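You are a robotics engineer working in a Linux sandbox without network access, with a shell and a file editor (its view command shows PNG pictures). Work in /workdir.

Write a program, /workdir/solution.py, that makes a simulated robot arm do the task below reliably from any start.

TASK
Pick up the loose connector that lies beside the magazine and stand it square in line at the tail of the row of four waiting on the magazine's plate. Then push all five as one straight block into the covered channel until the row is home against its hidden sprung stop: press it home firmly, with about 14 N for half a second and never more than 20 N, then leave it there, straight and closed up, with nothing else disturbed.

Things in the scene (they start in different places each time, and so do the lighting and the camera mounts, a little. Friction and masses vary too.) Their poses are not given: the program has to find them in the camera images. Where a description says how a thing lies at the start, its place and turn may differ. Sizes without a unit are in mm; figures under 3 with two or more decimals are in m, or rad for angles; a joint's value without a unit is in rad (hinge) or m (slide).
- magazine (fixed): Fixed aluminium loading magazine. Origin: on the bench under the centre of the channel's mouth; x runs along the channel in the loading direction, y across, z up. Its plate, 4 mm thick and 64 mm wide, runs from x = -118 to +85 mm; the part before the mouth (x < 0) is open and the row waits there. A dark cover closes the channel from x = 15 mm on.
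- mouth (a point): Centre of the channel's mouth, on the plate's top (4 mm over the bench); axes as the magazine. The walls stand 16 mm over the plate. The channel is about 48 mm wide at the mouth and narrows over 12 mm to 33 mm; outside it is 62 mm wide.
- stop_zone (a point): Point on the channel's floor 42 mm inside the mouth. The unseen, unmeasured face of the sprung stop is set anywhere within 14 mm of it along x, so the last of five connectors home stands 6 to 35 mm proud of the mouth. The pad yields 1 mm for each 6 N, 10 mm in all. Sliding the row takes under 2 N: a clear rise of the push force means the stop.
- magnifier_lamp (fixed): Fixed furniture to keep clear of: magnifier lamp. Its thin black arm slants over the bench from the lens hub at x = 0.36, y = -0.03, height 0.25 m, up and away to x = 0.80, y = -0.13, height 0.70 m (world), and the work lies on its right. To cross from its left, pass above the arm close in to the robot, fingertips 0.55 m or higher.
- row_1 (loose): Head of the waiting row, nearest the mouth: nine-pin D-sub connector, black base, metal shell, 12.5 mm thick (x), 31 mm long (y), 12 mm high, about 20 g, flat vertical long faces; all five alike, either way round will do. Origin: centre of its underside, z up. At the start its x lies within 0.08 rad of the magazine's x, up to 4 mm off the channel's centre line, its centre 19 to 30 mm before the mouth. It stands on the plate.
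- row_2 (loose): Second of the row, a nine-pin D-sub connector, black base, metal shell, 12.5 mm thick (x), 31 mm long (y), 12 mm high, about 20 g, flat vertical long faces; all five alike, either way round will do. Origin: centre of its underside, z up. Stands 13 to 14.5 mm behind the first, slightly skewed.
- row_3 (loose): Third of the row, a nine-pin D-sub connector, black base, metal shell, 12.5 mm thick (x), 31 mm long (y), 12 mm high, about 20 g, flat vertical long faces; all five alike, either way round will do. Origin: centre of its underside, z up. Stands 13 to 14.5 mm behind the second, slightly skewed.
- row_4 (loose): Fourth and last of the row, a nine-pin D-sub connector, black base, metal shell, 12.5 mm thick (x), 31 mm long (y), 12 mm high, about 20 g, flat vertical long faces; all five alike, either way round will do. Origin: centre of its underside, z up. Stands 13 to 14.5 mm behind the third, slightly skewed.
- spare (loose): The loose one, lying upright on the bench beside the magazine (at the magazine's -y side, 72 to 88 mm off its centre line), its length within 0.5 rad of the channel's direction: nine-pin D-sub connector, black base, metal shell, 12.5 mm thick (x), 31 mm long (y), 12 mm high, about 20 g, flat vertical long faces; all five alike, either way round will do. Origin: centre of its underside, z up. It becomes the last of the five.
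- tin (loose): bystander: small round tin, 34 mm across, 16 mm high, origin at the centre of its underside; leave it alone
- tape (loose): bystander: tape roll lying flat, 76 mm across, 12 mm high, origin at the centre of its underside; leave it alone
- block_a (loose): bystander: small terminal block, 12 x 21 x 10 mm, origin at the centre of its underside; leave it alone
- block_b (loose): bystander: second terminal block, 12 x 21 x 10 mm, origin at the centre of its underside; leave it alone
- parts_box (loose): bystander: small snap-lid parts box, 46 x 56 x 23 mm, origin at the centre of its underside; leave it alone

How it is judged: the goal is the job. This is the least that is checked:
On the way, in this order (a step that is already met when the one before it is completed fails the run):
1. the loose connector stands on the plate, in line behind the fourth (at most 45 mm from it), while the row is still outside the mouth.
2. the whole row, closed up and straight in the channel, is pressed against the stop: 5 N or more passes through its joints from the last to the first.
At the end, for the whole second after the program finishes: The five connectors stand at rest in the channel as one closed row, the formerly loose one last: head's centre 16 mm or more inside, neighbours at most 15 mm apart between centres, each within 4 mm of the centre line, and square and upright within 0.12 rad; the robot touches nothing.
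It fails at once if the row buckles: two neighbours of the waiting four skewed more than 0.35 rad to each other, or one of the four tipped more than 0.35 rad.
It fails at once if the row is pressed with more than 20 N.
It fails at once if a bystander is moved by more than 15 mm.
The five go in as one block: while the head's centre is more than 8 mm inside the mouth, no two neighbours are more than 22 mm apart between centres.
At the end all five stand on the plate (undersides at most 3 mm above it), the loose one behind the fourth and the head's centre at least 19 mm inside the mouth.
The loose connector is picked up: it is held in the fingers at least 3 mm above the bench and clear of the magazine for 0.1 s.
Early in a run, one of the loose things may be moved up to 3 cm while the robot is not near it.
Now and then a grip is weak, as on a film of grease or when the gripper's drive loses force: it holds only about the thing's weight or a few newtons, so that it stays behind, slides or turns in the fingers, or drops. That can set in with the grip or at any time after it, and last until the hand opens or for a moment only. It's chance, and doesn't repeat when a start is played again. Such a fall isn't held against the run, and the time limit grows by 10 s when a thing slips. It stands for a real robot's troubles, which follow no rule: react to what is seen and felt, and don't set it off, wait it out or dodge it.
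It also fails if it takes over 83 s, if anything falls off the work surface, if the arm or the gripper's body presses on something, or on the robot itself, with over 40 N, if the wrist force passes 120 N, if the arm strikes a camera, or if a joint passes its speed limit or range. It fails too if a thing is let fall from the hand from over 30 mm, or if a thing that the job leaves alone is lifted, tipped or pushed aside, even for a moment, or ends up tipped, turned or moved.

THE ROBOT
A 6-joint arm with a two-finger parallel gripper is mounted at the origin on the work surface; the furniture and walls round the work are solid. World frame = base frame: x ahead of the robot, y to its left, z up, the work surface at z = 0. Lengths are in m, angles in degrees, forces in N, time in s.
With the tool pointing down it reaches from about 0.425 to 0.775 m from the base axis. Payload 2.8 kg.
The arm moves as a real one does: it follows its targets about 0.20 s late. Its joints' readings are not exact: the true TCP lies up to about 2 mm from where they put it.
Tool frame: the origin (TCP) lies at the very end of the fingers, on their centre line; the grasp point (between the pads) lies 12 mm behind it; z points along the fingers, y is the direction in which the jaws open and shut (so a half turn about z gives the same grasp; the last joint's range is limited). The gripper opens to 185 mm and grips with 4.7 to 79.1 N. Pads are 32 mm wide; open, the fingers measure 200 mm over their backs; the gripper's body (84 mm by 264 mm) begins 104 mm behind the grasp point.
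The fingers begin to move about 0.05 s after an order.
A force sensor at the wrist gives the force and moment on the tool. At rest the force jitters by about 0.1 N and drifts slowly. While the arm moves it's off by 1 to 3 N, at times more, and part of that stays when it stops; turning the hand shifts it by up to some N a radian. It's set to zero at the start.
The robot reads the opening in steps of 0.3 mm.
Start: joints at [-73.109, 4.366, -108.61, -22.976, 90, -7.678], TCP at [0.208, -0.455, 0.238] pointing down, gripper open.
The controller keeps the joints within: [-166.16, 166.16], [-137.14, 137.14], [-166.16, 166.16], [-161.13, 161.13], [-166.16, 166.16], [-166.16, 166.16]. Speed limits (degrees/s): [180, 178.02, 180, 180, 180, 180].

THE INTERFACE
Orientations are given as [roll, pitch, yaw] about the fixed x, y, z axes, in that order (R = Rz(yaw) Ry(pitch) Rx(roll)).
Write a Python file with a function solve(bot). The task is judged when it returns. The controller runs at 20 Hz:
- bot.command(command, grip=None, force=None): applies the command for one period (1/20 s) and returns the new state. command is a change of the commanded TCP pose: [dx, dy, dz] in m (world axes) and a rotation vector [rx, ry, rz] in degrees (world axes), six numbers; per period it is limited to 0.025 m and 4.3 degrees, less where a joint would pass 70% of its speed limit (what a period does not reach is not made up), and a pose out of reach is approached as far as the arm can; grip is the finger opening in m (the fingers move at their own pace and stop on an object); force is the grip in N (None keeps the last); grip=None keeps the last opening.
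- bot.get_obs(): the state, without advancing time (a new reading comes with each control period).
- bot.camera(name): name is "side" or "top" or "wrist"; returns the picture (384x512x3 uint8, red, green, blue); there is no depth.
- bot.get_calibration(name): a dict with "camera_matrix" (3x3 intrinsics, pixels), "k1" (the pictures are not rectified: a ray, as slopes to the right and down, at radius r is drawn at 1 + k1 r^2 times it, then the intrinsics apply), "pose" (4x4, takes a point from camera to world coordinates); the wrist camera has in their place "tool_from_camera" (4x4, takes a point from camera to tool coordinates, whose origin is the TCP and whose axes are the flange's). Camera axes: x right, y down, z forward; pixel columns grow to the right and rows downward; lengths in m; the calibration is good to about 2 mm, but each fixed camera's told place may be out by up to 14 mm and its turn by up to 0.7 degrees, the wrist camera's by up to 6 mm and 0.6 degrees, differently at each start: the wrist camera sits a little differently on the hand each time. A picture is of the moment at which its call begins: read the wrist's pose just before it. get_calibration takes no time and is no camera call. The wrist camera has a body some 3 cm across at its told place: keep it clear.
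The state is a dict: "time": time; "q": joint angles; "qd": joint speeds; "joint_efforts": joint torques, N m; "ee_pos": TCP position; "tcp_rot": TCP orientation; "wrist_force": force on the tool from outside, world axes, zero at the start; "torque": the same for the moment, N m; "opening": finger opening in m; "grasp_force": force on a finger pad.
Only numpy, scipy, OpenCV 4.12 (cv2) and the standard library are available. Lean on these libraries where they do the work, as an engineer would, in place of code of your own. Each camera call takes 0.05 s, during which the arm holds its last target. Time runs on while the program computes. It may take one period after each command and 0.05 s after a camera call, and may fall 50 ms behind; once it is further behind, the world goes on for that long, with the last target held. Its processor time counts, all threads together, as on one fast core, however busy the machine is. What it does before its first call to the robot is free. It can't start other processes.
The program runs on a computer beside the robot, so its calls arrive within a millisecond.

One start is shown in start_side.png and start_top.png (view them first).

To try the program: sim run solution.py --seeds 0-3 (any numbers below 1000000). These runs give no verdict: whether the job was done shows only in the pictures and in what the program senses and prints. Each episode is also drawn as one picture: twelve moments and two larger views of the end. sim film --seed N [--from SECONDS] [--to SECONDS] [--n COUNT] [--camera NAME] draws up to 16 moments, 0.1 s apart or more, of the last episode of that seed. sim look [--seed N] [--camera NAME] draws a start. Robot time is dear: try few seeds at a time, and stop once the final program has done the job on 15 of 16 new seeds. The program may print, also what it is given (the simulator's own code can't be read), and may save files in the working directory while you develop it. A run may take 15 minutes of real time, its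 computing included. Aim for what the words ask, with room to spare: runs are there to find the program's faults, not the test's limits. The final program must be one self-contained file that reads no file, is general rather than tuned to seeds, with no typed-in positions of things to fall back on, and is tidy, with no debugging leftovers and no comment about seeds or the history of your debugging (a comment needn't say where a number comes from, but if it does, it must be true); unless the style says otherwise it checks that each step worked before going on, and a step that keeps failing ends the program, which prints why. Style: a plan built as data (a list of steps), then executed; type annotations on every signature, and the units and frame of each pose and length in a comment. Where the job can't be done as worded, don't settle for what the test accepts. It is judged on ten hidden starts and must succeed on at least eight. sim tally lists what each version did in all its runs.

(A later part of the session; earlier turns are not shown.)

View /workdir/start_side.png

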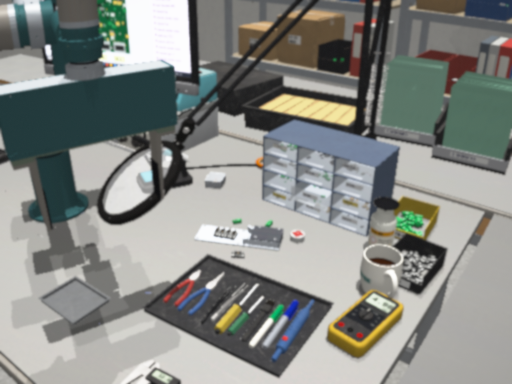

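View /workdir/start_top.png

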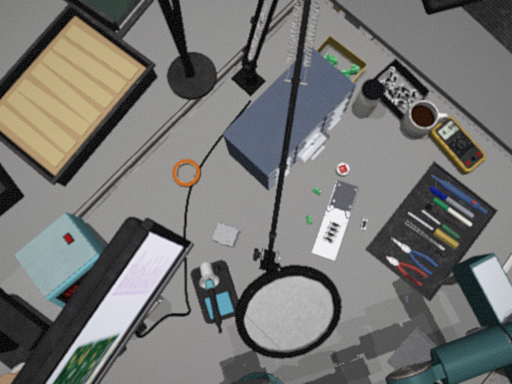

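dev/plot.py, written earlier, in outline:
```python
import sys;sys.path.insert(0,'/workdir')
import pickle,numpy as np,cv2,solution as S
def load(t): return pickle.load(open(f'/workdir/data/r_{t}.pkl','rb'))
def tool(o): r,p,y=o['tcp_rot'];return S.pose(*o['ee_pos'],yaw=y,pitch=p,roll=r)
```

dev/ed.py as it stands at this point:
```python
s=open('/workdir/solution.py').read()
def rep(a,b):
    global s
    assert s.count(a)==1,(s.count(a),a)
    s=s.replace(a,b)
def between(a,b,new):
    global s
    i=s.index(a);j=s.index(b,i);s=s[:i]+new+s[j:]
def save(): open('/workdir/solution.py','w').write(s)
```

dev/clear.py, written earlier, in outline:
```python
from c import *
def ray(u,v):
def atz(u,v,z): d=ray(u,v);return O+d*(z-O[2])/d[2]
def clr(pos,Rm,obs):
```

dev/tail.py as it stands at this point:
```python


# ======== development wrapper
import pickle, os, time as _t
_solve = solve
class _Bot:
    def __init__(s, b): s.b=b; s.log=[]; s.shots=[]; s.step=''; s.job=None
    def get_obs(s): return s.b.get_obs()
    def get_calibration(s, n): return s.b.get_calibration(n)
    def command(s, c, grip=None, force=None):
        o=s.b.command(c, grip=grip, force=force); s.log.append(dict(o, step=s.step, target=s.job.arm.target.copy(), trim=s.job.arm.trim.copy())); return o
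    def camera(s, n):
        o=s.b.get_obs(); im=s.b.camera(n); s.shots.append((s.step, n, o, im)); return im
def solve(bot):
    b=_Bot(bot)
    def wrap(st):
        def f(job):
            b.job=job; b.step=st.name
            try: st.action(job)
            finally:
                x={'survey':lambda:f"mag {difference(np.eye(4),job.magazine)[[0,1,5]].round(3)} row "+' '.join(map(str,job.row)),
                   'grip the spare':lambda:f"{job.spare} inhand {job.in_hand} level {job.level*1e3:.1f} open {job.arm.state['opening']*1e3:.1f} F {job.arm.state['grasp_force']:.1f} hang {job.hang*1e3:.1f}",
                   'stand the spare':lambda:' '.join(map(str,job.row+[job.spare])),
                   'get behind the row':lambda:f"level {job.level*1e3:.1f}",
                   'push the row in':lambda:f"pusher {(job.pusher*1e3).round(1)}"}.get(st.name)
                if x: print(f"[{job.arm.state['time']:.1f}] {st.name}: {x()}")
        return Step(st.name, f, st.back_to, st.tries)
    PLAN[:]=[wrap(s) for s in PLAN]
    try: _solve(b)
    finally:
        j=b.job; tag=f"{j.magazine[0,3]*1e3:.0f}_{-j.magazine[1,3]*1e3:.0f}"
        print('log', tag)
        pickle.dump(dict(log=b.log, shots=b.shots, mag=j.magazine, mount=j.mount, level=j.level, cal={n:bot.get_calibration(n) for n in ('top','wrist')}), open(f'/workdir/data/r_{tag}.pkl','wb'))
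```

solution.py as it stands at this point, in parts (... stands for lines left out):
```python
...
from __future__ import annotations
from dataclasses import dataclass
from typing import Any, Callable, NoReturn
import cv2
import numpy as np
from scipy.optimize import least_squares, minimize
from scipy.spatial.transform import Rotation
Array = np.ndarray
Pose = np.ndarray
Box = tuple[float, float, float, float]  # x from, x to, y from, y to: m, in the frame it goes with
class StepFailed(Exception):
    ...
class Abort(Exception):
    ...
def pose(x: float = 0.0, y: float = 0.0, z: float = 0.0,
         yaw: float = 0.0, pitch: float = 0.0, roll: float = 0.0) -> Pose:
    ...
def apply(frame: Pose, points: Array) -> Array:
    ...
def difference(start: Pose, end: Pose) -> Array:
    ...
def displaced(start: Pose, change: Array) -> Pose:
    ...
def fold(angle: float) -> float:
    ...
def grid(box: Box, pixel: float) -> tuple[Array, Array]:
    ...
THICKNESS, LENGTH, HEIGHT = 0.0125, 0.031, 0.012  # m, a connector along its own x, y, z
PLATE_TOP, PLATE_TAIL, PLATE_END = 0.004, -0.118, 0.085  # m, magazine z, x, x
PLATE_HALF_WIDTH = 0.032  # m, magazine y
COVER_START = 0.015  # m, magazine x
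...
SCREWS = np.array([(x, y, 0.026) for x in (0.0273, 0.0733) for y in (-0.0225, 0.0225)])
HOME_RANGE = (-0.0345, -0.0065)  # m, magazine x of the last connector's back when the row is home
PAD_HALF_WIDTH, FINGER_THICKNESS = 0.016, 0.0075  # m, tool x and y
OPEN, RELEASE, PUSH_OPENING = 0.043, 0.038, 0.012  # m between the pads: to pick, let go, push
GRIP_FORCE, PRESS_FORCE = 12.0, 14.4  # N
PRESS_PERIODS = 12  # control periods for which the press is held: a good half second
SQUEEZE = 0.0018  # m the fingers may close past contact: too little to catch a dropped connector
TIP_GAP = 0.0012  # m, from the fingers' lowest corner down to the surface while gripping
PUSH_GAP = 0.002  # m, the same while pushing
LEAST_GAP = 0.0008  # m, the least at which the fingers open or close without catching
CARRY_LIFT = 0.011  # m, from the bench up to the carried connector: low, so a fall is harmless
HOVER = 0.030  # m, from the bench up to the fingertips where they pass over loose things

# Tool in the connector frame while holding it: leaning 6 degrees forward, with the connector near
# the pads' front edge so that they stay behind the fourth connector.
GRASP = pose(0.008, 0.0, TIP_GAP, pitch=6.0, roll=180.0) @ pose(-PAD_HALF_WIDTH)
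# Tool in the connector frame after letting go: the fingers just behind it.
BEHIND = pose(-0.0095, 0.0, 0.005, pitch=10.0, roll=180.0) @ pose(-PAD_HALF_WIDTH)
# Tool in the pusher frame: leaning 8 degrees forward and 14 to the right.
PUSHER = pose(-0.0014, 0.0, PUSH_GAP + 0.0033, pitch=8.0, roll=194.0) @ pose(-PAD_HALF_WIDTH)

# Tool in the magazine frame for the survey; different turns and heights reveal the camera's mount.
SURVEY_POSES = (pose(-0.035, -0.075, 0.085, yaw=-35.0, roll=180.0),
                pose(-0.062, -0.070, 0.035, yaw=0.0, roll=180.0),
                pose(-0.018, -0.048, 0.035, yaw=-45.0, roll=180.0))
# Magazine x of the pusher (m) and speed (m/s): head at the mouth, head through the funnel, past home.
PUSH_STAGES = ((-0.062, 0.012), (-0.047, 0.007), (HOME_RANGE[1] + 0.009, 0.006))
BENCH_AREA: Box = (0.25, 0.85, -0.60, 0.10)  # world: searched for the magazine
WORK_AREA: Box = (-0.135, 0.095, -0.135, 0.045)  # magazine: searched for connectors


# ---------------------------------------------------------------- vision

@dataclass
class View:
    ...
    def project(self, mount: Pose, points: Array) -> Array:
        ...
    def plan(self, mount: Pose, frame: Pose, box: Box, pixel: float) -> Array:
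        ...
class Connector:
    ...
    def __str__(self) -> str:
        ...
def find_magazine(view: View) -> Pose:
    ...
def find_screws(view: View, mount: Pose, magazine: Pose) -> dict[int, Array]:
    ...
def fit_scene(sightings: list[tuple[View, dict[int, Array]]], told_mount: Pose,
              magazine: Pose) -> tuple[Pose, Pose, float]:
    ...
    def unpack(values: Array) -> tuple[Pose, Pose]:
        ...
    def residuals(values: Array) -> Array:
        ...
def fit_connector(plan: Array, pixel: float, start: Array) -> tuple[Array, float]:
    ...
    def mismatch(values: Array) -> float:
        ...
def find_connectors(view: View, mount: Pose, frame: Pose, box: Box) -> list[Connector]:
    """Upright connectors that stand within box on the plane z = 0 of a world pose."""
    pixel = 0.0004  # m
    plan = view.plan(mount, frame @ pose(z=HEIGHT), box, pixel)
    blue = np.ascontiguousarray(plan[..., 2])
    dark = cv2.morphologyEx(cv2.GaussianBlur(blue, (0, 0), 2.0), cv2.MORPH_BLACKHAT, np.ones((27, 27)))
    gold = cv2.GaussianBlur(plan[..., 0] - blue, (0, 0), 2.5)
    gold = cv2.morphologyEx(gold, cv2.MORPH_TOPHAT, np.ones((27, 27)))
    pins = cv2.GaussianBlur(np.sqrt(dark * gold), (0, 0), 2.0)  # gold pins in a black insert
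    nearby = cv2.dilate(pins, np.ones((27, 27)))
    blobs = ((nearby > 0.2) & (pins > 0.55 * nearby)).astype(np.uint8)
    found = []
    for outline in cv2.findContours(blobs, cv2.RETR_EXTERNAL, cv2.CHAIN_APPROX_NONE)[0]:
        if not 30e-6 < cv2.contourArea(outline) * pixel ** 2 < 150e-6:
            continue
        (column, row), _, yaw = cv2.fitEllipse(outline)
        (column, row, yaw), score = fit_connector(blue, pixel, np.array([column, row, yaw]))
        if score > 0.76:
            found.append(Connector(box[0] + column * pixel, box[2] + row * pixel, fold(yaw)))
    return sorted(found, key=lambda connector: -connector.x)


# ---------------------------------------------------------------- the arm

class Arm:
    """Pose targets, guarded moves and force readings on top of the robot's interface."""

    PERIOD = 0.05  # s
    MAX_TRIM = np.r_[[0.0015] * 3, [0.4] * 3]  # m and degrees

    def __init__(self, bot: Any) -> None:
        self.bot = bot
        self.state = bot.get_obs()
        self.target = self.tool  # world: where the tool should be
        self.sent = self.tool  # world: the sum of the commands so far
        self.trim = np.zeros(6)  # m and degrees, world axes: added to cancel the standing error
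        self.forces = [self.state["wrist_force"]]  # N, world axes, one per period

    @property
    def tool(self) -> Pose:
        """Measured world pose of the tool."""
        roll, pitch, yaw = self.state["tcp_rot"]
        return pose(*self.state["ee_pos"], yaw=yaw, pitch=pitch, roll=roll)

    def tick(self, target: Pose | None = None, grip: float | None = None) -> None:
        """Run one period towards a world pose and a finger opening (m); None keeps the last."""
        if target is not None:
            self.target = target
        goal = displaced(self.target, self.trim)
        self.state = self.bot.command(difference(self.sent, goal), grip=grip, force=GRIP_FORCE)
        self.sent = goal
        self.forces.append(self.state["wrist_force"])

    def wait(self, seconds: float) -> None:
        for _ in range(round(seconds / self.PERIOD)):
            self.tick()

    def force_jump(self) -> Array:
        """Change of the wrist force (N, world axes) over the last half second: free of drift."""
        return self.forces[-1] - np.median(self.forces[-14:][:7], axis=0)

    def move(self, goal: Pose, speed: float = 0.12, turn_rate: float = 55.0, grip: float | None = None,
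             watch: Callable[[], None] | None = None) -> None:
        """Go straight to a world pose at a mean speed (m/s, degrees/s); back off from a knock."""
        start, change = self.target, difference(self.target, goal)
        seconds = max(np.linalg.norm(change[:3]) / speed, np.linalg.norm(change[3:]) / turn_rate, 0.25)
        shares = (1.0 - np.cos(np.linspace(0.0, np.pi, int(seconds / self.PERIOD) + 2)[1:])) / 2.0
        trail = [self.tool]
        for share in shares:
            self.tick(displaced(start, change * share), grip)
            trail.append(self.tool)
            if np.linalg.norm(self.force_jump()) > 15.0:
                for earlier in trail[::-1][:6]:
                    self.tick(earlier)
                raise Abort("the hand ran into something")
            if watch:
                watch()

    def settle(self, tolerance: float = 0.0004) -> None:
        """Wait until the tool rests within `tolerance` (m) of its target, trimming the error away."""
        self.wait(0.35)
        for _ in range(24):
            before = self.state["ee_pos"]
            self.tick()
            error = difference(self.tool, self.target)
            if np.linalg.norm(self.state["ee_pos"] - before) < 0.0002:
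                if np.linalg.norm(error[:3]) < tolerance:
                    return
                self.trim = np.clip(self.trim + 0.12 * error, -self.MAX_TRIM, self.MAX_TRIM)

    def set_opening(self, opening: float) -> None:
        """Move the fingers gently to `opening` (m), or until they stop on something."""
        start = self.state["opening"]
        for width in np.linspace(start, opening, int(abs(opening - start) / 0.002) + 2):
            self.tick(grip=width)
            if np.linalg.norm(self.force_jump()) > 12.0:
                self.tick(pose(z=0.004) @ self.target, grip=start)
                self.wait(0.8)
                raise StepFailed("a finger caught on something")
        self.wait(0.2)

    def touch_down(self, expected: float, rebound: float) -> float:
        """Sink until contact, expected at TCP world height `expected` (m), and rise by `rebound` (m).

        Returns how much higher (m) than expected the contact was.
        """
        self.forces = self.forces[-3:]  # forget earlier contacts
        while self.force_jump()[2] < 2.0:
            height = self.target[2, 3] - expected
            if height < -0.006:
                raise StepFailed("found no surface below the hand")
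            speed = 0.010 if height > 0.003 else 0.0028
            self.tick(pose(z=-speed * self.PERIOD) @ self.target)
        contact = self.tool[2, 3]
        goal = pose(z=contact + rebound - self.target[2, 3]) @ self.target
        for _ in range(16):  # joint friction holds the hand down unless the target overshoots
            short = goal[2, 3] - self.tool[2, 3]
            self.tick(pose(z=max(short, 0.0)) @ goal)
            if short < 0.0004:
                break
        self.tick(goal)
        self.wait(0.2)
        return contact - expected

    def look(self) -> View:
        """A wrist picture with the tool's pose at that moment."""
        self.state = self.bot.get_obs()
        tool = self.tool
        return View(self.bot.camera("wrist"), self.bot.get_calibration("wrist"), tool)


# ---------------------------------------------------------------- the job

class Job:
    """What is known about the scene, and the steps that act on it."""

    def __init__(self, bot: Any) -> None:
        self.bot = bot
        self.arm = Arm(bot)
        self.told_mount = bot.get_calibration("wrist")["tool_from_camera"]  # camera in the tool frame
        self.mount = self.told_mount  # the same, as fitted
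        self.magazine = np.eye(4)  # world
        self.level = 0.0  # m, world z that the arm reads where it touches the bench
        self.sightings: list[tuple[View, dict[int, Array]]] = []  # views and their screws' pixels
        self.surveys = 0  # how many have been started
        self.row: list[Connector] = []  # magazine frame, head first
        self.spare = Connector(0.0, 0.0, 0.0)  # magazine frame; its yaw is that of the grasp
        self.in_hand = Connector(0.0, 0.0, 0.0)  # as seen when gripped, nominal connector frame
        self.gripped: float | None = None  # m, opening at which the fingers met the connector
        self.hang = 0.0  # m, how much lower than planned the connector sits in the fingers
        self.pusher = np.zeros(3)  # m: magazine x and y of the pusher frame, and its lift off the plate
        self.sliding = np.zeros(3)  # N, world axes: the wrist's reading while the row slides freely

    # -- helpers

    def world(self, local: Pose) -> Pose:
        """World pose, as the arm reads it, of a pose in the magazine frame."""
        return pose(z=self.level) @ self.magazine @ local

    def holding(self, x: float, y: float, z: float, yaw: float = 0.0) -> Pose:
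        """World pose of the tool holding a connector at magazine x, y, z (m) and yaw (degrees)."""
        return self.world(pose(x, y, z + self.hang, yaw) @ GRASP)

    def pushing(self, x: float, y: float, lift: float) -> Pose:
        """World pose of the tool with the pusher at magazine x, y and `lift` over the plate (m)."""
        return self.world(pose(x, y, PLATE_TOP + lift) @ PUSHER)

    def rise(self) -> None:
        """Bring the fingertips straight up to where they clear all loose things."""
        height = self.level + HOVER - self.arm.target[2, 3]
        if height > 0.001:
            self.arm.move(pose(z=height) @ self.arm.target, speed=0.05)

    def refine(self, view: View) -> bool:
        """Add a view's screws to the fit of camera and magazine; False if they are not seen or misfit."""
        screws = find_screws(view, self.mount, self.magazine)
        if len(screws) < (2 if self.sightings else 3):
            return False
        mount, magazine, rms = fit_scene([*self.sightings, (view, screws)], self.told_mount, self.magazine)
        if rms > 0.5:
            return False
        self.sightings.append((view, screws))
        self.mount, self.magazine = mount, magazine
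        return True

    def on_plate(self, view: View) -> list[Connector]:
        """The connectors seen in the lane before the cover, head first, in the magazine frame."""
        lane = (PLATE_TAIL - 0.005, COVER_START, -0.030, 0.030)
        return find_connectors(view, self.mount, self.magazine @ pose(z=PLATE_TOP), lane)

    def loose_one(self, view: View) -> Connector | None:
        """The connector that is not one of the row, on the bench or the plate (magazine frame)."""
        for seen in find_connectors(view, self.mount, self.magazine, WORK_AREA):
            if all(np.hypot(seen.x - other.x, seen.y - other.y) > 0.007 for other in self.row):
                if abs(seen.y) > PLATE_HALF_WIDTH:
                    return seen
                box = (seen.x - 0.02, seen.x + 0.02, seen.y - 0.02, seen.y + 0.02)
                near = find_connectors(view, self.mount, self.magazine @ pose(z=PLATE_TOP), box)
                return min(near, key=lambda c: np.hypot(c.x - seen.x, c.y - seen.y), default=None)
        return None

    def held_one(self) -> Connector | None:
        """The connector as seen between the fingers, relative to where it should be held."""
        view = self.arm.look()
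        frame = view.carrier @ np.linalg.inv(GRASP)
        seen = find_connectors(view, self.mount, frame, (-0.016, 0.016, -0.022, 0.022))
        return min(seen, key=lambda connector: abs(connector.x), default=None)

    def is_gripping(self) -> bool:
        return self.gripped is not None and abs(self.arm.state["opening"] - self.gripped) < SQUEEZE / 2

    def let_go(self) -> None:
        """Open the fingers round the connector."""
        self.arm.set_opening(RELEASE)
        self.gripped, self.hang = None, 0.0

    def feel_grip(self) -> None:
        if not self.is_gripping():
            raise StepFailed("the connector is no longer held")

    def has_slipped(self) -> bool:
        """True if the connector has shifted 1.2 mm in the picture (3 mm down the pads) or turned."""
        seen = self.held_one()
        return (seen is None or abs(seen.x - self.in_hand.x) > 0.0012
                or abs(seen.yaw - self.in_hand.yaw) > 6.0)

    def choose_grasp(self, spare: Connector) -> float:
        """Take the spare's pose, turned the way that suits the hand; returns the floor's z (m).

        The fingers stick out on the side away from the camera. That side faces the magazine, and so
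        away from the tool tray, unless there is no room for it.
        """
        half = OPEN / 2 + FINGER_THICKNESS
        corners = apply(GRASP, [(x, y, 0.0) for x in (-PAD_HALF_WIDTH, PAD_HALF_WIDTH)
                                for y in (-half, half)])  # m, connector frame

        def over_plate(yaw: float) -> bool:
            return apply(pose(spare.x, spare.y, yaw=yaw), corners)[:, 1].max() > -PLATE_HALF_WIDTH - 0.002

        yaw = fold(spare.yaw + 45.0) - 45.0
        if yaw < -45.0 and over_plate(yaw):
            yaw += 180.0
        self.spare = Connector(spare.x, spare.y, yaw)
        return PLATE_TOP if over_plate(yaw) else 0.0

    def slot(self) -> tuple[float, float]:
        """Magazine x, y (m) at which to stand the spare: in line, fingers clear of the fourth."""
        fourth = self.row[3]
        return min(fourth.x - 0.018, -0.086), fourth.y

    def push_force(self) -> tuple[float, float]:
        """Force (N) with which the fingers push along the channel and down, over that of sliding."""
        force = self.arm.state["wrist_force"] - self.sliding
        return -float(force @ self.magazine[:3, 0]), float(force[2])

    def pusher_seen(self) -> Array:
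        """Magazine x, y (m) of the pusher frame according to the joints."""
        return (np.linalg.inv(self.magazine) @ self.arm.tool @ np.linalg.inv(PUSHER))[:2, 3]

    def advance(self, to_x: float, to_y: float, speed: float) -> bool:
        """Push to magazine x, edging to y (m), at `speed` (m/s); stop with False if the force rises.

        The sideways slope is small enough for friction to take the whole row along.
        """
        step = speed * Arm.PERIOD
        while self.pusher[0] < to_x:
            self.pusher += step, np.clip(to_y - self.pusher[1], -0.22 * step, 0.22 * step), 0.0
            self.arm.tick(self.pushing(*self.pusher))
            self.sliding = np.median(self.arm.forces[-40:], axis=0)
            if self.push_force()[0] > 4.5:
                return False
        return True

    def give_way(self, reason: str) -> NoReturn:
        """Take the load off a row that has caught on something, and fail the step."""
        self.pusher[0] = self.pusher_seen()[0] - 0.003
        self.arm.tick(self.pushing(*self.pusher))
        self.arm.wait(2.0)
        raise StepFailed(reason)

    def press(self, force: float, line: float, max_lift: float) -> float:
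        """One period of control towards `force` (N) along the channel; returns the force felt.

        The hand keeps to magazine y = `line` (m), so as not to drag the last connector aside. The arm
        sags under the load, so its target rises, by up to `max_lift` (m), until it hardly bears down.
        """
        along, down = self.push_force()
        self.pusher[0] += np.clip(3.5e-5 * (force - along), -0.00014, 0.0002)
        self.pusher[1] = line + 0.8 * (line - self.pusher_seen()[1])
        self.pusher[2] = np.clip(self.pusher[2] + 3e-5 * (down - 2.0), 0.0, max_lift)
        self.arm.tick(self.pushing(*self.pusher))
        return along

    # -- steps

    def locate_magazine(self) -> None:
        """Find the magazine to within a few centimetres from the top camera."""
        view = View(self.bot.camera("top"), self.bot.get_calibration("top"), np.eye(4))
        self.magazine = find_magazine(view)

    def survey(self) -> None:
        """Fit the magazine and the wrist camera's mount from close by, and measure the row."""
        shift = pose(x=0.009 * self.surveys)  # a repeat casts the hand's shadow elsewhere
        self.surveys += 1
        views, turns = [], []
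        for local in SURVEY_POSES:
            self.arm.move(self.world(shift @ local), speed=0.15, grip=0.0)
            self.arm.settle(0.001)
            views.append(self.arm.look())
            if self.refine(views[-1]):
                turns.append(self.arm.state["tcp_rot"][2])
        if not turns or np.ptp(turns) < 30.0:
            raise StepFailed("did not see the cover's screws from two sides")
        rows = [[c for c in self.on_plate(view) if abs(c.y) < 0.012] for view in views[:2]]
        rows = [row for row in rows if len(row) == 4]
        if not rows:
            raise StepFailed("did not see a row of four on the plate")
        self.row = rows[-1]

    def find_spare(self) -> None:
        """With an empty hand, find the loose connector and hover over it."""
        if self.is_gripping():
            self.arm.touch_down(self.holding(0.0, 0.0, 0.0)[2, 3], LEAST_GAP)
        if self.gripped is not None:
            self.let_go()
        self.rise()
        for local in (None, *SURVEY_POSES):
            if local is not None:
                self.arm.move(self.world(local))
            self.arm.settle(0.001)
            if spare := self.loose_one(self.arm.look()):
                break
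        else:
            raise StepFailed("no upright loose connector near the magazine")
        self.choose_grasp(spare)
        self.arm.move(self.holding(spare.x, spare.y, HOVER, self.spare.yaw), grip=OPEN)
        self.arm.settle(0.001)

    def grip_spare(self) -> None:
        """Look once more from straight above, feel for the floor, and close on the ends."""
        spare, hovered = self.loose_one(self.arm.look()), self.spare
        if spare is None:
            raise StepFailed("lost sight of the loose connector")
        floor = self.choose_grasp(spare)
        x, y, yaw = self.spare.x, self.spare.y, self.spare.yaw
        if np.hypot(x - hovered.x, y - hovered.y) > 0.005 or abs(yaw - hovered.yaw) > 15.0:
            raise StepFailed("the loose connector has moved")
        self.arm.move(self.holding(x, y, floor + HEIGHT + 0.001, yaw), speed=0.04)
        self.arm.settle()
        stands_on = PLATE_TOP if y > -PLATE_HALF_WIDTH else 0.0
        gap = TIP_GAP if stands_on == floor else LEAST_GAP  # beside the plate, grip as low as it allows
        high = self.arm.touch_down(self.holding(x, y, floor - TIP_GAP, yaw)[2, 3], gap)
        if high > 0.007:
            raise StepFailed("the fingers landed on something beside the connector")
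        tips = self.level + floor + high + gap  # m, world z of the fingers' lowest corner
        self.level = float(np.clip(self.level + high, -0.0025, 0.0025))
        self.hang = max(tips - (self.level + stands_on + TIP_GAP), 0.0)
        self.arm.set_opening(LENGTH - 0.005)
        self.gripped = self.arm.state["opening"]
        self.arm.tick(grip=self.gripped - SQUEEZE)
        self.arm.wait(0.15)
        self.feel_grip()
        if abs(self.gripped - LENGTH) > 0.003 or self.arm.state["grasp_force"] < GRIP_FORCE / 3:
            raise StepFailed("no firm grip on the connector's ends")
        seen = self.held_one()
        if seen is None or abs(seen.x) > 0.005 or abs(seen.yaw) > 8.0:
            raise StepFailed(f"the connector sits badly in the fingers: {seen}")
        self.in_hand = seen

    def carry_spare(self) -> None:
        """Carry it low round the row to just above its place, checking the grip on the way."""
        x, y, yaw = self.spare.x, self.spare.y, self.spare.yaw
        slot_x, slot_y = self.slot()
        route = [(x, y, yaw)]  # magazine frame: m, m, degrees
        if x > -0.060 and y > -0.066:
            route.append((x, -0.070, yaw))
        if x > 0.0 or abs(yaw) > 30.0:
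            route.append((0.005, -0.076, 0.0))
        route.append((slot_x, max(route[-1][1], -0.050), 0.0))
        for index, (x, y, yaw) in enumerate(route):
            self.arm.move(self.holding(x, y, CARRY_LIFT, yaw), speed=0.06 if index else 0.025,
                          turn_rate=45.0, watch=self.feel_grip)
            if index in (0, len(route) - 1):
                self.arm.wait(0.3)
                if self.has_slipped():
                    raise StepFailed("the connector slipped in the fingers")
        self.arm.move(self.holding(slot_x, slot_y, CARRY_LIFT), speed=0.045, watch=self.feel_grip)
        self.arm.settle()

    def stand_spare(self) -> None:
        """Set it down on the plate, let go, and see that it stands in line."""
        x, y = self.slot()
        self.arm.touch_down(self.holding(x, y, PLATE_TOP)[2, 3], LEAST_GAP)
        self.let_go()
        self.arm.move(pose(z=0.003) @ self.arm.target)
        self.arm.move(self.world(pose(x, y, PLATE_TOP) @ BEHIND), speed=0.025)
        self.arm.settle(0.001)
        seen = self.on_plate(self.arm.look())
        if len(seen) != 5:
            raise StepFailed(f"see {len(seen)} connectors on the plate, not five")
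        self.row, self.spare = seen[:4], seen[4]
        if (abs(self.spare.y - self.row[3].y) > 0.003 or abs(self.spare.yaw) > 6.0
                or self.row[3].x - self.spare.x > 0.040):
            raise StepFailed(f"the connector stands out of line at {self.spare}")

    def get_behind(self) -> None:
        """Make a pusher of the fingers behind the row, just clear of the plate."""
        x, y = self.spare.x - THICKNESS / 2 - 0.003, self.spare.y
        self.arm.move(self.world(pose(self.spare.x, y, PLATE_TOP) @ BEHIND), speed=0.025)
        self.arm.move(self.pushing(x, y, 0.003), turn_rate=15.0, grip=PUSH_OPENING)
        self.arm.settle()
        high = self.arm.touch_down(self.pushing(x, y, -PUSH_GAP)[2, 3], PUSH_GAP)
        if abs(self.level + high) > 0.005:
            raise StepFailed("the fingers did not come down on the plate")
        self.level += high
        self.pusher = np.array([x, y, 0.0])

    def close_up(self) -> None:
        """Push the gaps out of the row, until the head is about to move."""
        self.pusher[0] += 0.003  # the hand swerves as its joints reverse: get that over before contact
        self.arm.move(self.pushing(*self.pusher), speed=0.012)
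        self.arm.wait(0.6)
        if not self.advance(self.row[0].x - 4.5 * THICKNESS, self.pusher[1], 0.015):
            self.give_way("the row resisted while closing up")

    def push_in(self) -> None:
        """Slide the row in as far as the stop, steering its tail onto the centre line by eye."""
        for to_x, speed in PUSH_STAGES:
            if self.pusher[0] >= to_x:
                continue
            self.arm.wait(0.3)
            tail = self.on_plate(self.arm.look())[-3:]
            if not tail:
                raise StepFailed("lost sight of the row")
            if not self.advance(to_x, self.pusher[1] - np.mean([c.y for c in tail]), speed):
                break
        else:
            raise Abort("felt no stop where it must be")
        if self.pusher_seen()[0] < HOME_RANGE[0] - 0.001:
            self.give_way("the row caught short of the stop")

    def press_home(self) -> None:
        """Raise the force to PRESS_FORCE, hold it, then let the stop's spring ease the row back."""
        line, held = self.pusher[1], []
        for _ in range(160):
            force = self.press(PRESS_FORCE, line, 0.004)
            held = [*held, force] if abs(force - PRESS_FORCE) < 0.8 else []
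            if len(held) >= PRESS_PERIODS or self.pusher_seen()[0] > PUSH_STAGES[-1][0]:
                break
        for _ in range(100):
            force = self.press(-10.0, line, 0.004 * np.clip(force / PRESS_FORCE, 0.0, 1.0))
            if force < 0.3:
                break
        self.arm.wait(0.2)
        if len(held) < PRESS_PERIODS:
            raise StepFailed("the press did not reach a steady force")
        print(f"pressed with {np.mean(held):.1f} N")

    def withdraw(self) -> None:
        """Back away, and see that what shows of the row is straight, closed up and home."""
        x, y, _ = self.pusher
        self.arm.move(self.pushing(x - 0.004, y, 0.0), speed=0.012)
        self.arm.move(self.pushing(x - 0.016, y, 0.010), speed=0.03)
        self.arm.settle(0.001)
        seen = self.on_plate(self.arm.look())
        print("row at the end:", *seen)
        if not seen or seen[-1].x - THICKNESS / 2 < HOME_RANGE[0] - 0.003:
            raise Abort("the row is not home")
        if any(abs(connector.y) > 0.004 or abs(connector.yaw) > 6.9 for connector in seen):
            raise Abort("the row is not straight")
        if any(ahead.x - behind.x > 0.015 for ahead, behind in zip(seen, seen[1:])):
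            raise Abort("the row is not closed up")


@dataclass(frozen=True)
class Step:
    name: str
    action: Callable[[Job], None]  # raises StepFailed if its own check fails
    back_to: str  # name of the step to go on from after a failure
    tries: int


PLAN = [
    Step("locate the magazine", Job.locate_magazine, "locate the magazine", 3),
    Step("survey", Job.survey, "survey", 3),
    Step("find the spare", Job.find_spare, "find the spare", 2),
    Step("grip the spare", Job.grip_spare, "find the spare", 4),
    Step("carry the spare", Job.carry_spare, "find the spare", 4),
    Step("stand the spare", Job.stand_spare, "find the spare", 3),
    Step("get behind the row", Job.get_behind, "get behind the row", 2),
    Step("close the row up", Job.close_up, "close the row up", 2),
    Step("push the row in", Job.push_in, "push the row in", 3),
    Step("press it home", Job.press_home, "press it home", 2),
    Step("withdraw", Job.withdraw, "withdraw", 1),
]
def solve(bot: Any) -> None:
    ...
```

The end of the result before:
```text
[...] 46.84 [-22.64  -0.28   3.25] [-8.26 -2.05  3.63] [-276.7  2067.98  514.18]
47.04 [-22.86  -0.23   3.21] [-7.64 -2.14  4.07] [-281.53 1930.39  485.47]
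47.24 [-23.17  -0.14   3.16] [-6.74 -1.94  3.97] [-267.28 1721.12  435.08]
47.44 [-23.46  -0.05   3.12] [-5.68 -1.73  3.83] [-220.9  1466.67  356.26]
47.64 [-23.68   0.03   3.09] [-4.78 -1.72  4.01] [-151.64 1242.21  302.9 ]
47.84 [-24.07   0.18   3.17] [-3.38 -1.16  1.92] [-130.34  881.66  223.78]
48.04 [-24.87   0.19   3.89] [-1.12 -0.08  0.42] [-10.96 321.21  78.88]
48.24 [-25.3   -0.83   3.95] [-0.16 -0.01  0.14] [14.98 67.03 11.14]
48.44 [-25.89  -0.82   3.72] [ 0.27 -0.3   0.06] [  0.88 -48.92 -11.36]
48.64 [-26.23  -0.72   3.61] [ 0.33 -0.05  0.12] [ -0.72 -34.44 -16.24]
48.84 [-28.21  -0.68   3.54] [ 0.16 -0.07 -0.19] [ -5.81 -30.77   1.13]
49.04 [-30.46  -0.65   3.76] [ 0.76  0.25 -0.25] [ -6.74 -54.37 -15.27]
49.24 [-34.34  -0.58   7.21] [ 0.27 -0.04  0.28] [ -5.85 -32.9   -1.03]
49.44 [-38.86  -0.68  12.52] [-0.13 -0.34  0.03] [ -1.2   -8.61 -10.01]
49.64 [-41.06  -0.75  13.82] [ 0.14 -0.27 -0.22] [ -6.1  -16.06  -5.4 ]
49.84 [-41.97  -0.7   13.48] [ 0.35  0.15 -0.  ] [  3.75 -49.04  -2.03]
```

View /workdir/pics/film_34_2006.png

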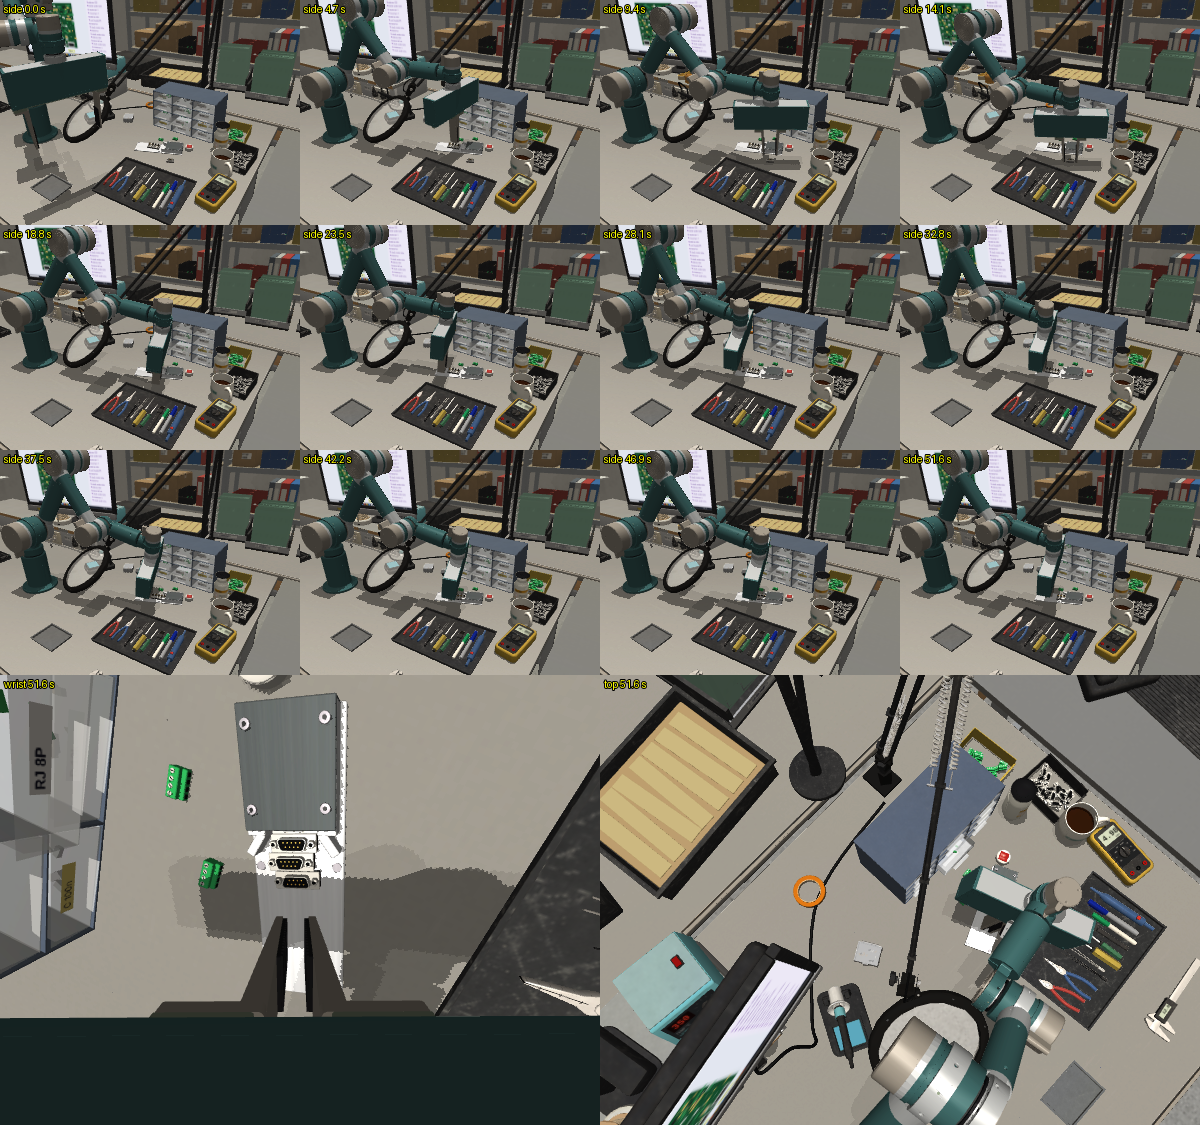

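```bash
cd /workdir/dev; cat > t4.py <<'E'
from plot import *
rows=[]
for a in sys.argv[1:]:
  t,ix=a.split(':');d=load(t)
  for i in ix.split(','):
    _,_,o,im=d['shots'][int(i)];v=S.View(im,d['cal']['wrist'],tool(o))
    plan=v.plan(d['mount'],d['mag']@S.pose(z=.016),(-.09,.04,-.1,.03),.0004)
    blue=plan[...,2].copy();dark=cv2.morphologyEx(cv2.GaussianBlur(blue,(0,0),2.0),cv2.MORPH_BLACKHAT,np.ones((27,27)))
    gold=cv2.morphologyEx(cv2.GaussianBlur(plan[...,0]-blue,(0,0),2.5),cv2.MORPH_TOPHAT,np.ones((27,27)))
    pins=cv2.GaussianBlur(np.sqrt(dark*gold),(0,0),2.);nb=cv2.dilate(pins,np.ones((27,27)));b=(nb>.2)&(pins>.55*nb)
    f=lambda a,m:cv2.applyColorMap(np.clip(a/m*255,0,255).astype(np.uint8),cv2.COLORMAP_TURBO)
    rows.append(np.hstack([np.clip((np.exp(plan)[...,::-1]/255)**.7*255,0,255).astype(np.uint8),f(dark,2.5),f(gold,.8),f(pins,1.2),f(b*1.,1.2)]))
cv2.imwrite('../m.png',np.vstack(rows))
E
python3 t4.py 541_269:1,2,6,14
```

View /workdir/m.png

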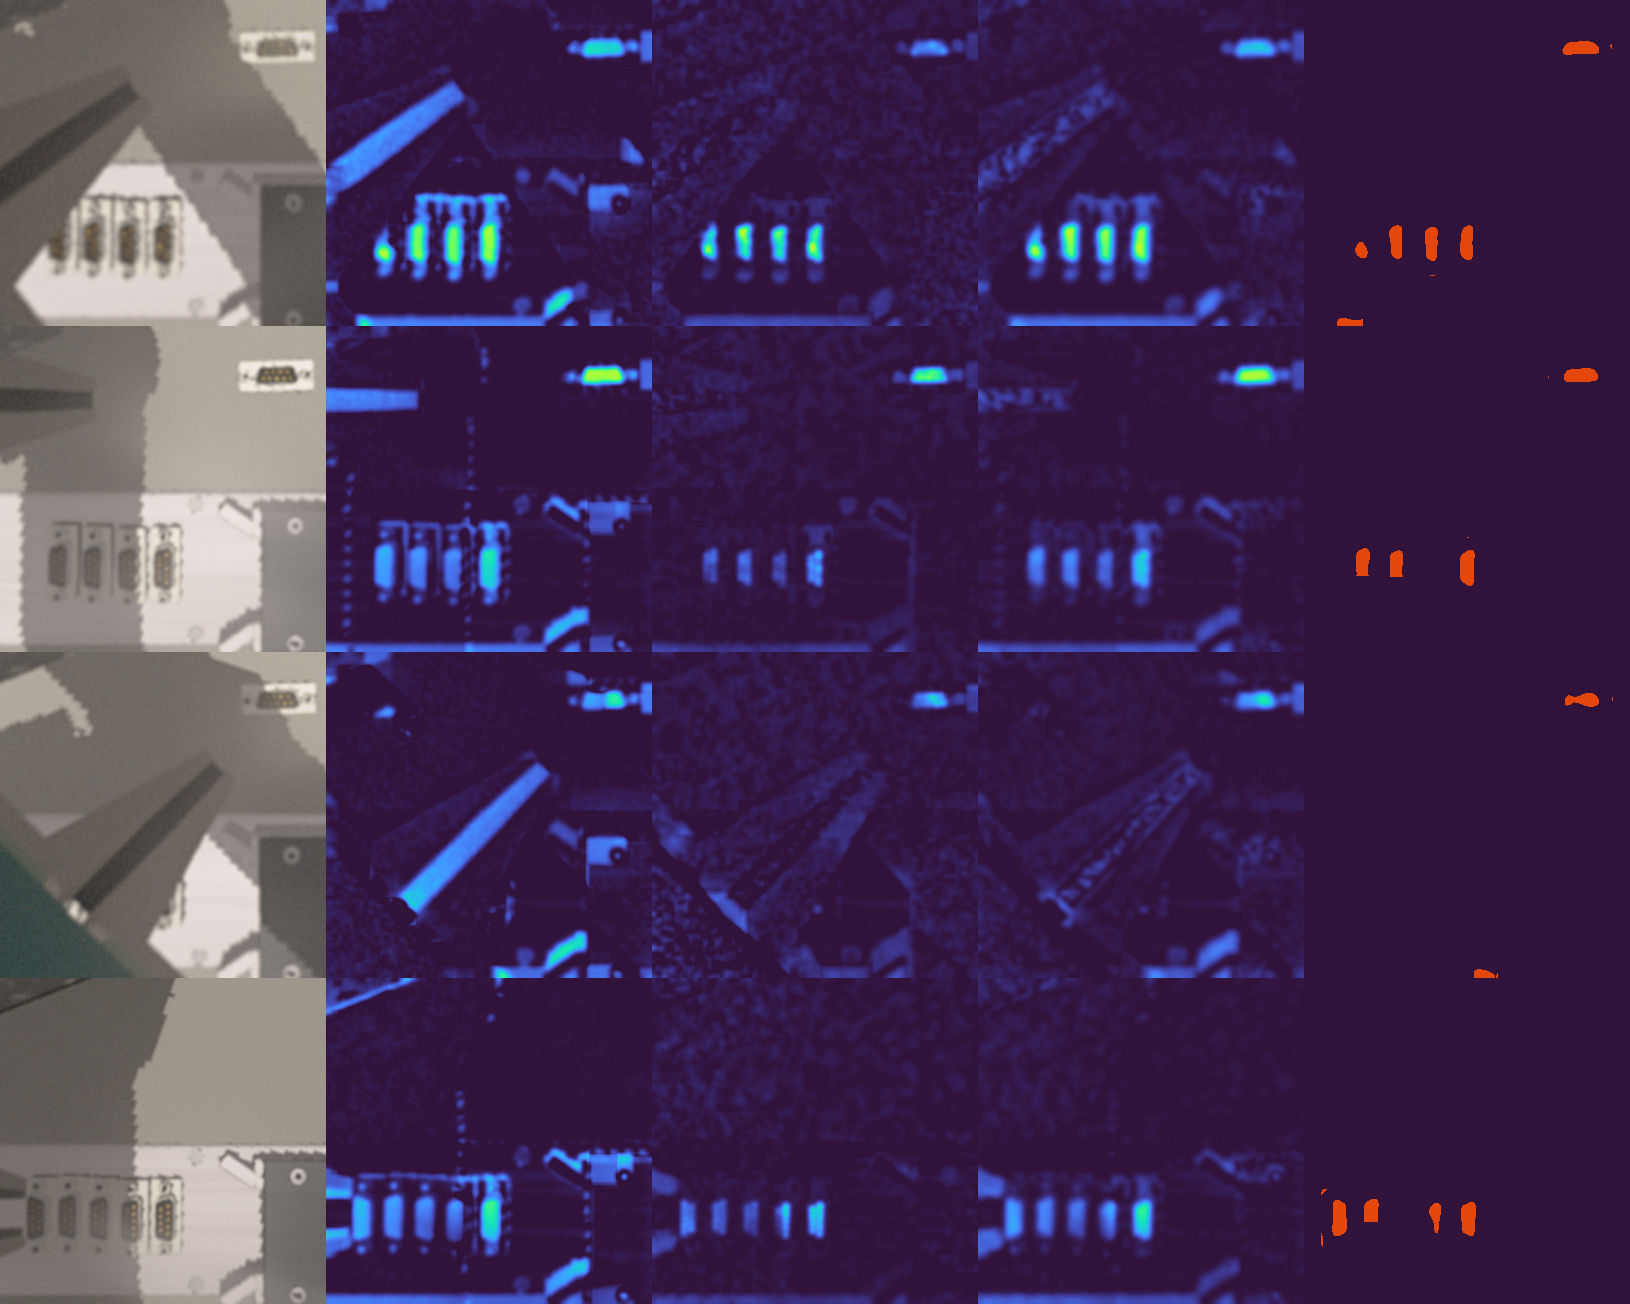

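```bash
cd /workdir/dev; python3 - <<'E'
from ed import *
rep("(nearby > 0.2)","(nearby > 0.1)")
between("""        if len(seen) != 5:""","""        if (abs(self.spare.y""","""        if not seen or seen[-1].x > self.row[3].x - THICKNESS / 2:
            raise StepFailed("see no connector behind the fourth")
        self.spare = seen[-1]
""")
rep("    def find_spare(self)","""    def centre_tail(self) -> None:
        \"\"\"Slide the third and fourth onto the centre line if they stand too far off for steering.

        The funnel will centre the first two, but these may stay outside it.
        \"\"\"
        third, fourth = self.row[2:]
        if max(abs(third.y), abs(fourth.y)) < STEERING_RANGE:
            return
        offset = (third.y + fourth.y) / 2

        def astride(y: float, z: float) -> Pose:
            \"\"\"World pose of the tool round the two, at magazine y and height z (m).\"\"\"
            return self.world(pose(third.x, y, z) @ ASTRIDE)

        self.arm.move(astride(offset, HOVER), grip=OPEN)
        self.arm.move(astride(offset, PLATE_TOP + HEIGHT + 0.001), speed=0.04)
        self.arm.settle()
        high = self.arm.touch_down(astride(offset, PLATE_TOP - TIP_GAP)[2, 3], TIP_GAP)
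        if high < 0.003:
            self.arm.set_opening(LENGTH + 0.003)
            self.arm.move(astride(-0.001 * np.sign(offset), PLATE_TOP + high + 0.0005), speed=0.008)
            self.arm.wait(0.3)
            self.arm.set_opening(RELEASE)
        self.rise()
        self.arm.move(self.world(SURVEY_POSES[1]), grip=0.0)
        self.arm.settle(0.001)
        row = self.on_plate(self.arm.look())
        if len(row) != 4:
            raise StepFailed("did not see a row of four on the plate")
        self.row = row
        if max(abs(row[2].y), abs(row[3].y)) >= STEERING_RANGE:
            raise StepFailed("the row's tail is still off the centre line")

    def find_spare(self)""")
rep("# Tool in the pusher frame","""# Tool in the third connector's frame with the pads beside it and the fourth: leaning 4 degrees back.
ASTRIDE = pose(-0.028, 0.0, TIP_GAP, pitch=-4.0, roll=180.0) @ pose(PAD_HALF_WIDTH)
# Tool in the pusher frame""")
rep("BENCH_AREA: Box","STEERING_RANGE = 0.0045  # m, magazine y: the offset that friction can take out during the push\nBENCH_AREA: Box")
rep("""    Step("find the spare",""","""    Step("centre the row's tail", Job.centre_tail, "survey the magazine", 3),
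    Step("find the spare",""")
rep("""Step("survey", Job.survey, "survey", 3)""","""Step("survey the magazine", Job.survey, "survey the magazine", 4)""")
rep("""    def rise(self)""","""    def rise(self)""")
save()
s=open('tail.py').read().replace("{'survey':","{\"centre the row's tail\":lambda:' '.join(map(str,job.row)),'survey the magazine':");open('tail.py','w').write(s)
E
cat > t5.py <<'E'
from plot import *
import glob,time
cv2.setNumThreads(1)
of=S.fit_connector;sc=[]
def w(*a):
    r=of(*a);sc.append((r[1],-.135+r[0][0]*.0004,-.135+r[0][1]*.0004));return r
S.fit_connector=w
allsc=[];n=0;t0=time.process_time()
for f in sorted(glob.glob('../data/r_*')):
  d=pickle.load(open(f,'rb'))
  for i,(st,nm,o,im) in enumerate(d['shots'][1:],1):
    v=S.View(im,d['cal']['wrist'],tool(o));sc.clear();n+=1
    c=S.find_connectors(v,d['mount'],d['mag']@S.pose(z=.004),S.WORK_AREA);allsc+=[s[0] for s in sc]
    for s in sc:
        if .70<s[0]<.82:print(f[10:17],i,st,np.round(s,3))
    if len(c)>5 or sum(abs(k.y)>.012 for k in c)>1:print('EXTRA',f,i,st,*c)
print(n,(time.process_time()-t0)/n,np.histogram(allsc,np.arange(.3,1.01,.05)))
E
python3 t5.py; python3 - <<'E'
import sys;sys.path.insert(0,'/workdir')
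from clear import *
import solution as S
for a in[(-.046,.006,.004),(-.046,.006,.03),(-.052,.006,.004),(-.059,.006,.004),(-.059,-.006,.03)]:
    P=S.pose(*a)@S.ASTRIDE;Rm=R.from_matrix(P[:3,:3]);p=P[:3,3]*1e3
    print(a,clr(p,Rm,lamp)[[0,1,2,5,30]].round(),clr(p,Rm,dr)[[0,1,2,5,30]].round())
print(S.apply(S.ASTRIDE,[[.016,0,0],[-.016,0,0]]))
E
```

```text
477_196 6 grip the spare [ 0.754 -0.054 -0.004]
477_196 7 carry the spare [ 0.753 -0.039 -0.003]
501_225 3 survey [ 0.795 -0.025  0.002]
501_225 4 find the spare [ 0.801 -0.025  0.002]
501_225 4 find the spare [ 0.705 -0.085 -0.113]
502_200 1 survey [ 0.752  0.018 -0.018]
502_200 5 grip the spare [ 0.769 -0.02  -0.001]
502_200 6 grip the spare [ 0.76  -0.06  -0.003]
504_241 7 carry the spare [ 0.776 -0.065 -0.002]
504_247 5 grip the spare [ 0.725 -0.023  0.   ]
504_247 5 grip the spare [ 0.807 -0.038 -0.   ]
EXTRA ../data/r_508_150.pkl 1 survey (42.7 mm, -93.5 mm, -83.7 deg) (-26.2 mm, -12.6 mm, 6.2 deg) (-39.5 mm, -13.2 mm, 4.5 deg) (-53.2 mm, -13.6 mm, 3.7 deg) (-67.5 mm, -14.2 mm, 3.6 deg)
EXTRA ../data/r_508_150.pkl 2 survey (42.7 mm, -93.4 mm, -84.2 deg) (-26.2 mm, -12.8 mm, 5.4 deg) (-39.6 mm, -13.1 mm, 4.4 deg) (-53.2 mm, -13.5 mm, 4.4 deg) (-67.6 mm, -14.2 mm, 3.0 deg)
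EXTRA ../data/r_508_150.pkl 3 survey (42.7 mm, -93.5 mm, -84.1 deg) (-26.2 mm, -12.9 mm, 5.7 deg) (-39.6 mm, -13.1 mm, 4.4 deg) (-53.2 mm, -13.5 mm, 4.5 deg) (-67.6 mm, -14.2 mm, 3.0 deg)
516_221 1 survey [ 0.806  0.036 -0.076]
516_221 3 survey [ 0.8   -0.023 -0.002]
516_221 4 find the spare [ 0.763 -0.023 -0.002]
516_221 5 grip the spare [ 0.817 -0.063 -0.   ]
516_221 5 grip the spare [ 0.756 -0.037 -0.002]
516_221 6 grip the spare [ 0.808  0.035 -0.076]
516_221 13 withdraw [0.809 0.011 0.   ]
532_246 10 push the row in [ 0.724 -0.107 -0.116]
541_269 3 survey [ 0.734 -0.025 -0.003]
541_269 3 survey [ 0.817  0.021 -0.081]
541_269 4 survey [ 0.703  0.021 -0.081]
541_269 6 survey [ 0.746  0.021 -0.081]
541_269 7 find the spare [ 0.748  0.021 -0.081]
541_269 13 stand the spare [ 0.815 -0.038 -0.003]
541_269 14 push the row in [ 0.782 -0.039 -0.003]
541_269 15 push the row in [ 0.816 -0.02  -0.   ]
549_279 8 find the spare [ 0.72  -0.051  0.003]
549_279 10 grip the spare [ 0.752  0.034 -0.017]
549_279 15 grip the spare [ 0.81   0.034 -0.017]
EXTRA ../data/r_549_279.pkl 15 grip the spare (40.4 mm, -80.7 mm, 86.7 deg) (33.6 mm, -17.0 mm, 3.2 deg)
553_290 3 survey [ 0.789 -0.029  0.003]
553_290 4 find the spare [ 0.789 -0.029  0.002]
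553_290 6 grip the spare [ 0.812 -0.057  0.002]
561_277 2 survey [ 0.813 -0.04  -0.003]
561_277 3 survey [ 0.709 -0.028 -0.003]
561_277 4 find the spare [ 0.711 -0.028 -0.003]
561_277 8 carry the spare [ 0.809 -0.068 -0.001]
561_277 9 find the spare [ 0.789 -0.094 -0.002]
561_277 20 withdraw [0.765 0.011 0.   ]
568_305 1 survey [ 0.703 -0.111 -0.036]
568_305 1 survey [ 0.703 -0.111 -0.036]
569_305 7 survey [ 0.704 -0.123 -0.017]
578_299 3 survey [ 0.748 -0.029 -0.   ]
578_299 4 find the spare [ 0.75  -0.029 -0.   ]
582_250 5 grip the spare [ 0.71   0.004 -0.029]
582_250 7 carry the spare [ 0.705  0.004 -0.029]
588_292 1 survey [0.717 0.004 0.019]
300 0.9504635634699999 (array([ 25,  34,  87, 208, 263, 238, 122,  34,  17,  16,  32, 116, 557,
       367]), array([0.3 , 0.35, 0.4 , 0.45, 0.5 , 0.55, 0.6 , 0.65, 0.7 , 0.75, 0.8 ,
       0.85, 0.9 , 0.95, 1.  ]))
(-0.046, 0.006, 0.004) [22. 40. 41. 52. 88.] [ 3.  3. 10. 16. 33.]
(-0.046, 0.006, 0.03) [ 7. 22. 23. 34. 70.] [ 3.  3. 10. 16. 33.]
(-0.052, 0.006, 0.004) [18. 35. 36. 47. 84.] [ 5.  9. 12. 18. 36.]
(-0.059, 0.006, 0.004) [14. 29. 29. 41. 78.] [ 8. 15. 16. 20. 38.]
(-0.059, -0.006, 0.03) [ 3. 14. 20. 25. 64.] [17. 19. 26. 32. 49.]
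[[ 0.0039  0.      0.0034]
 [-0.028   0.      0.0012]]
```

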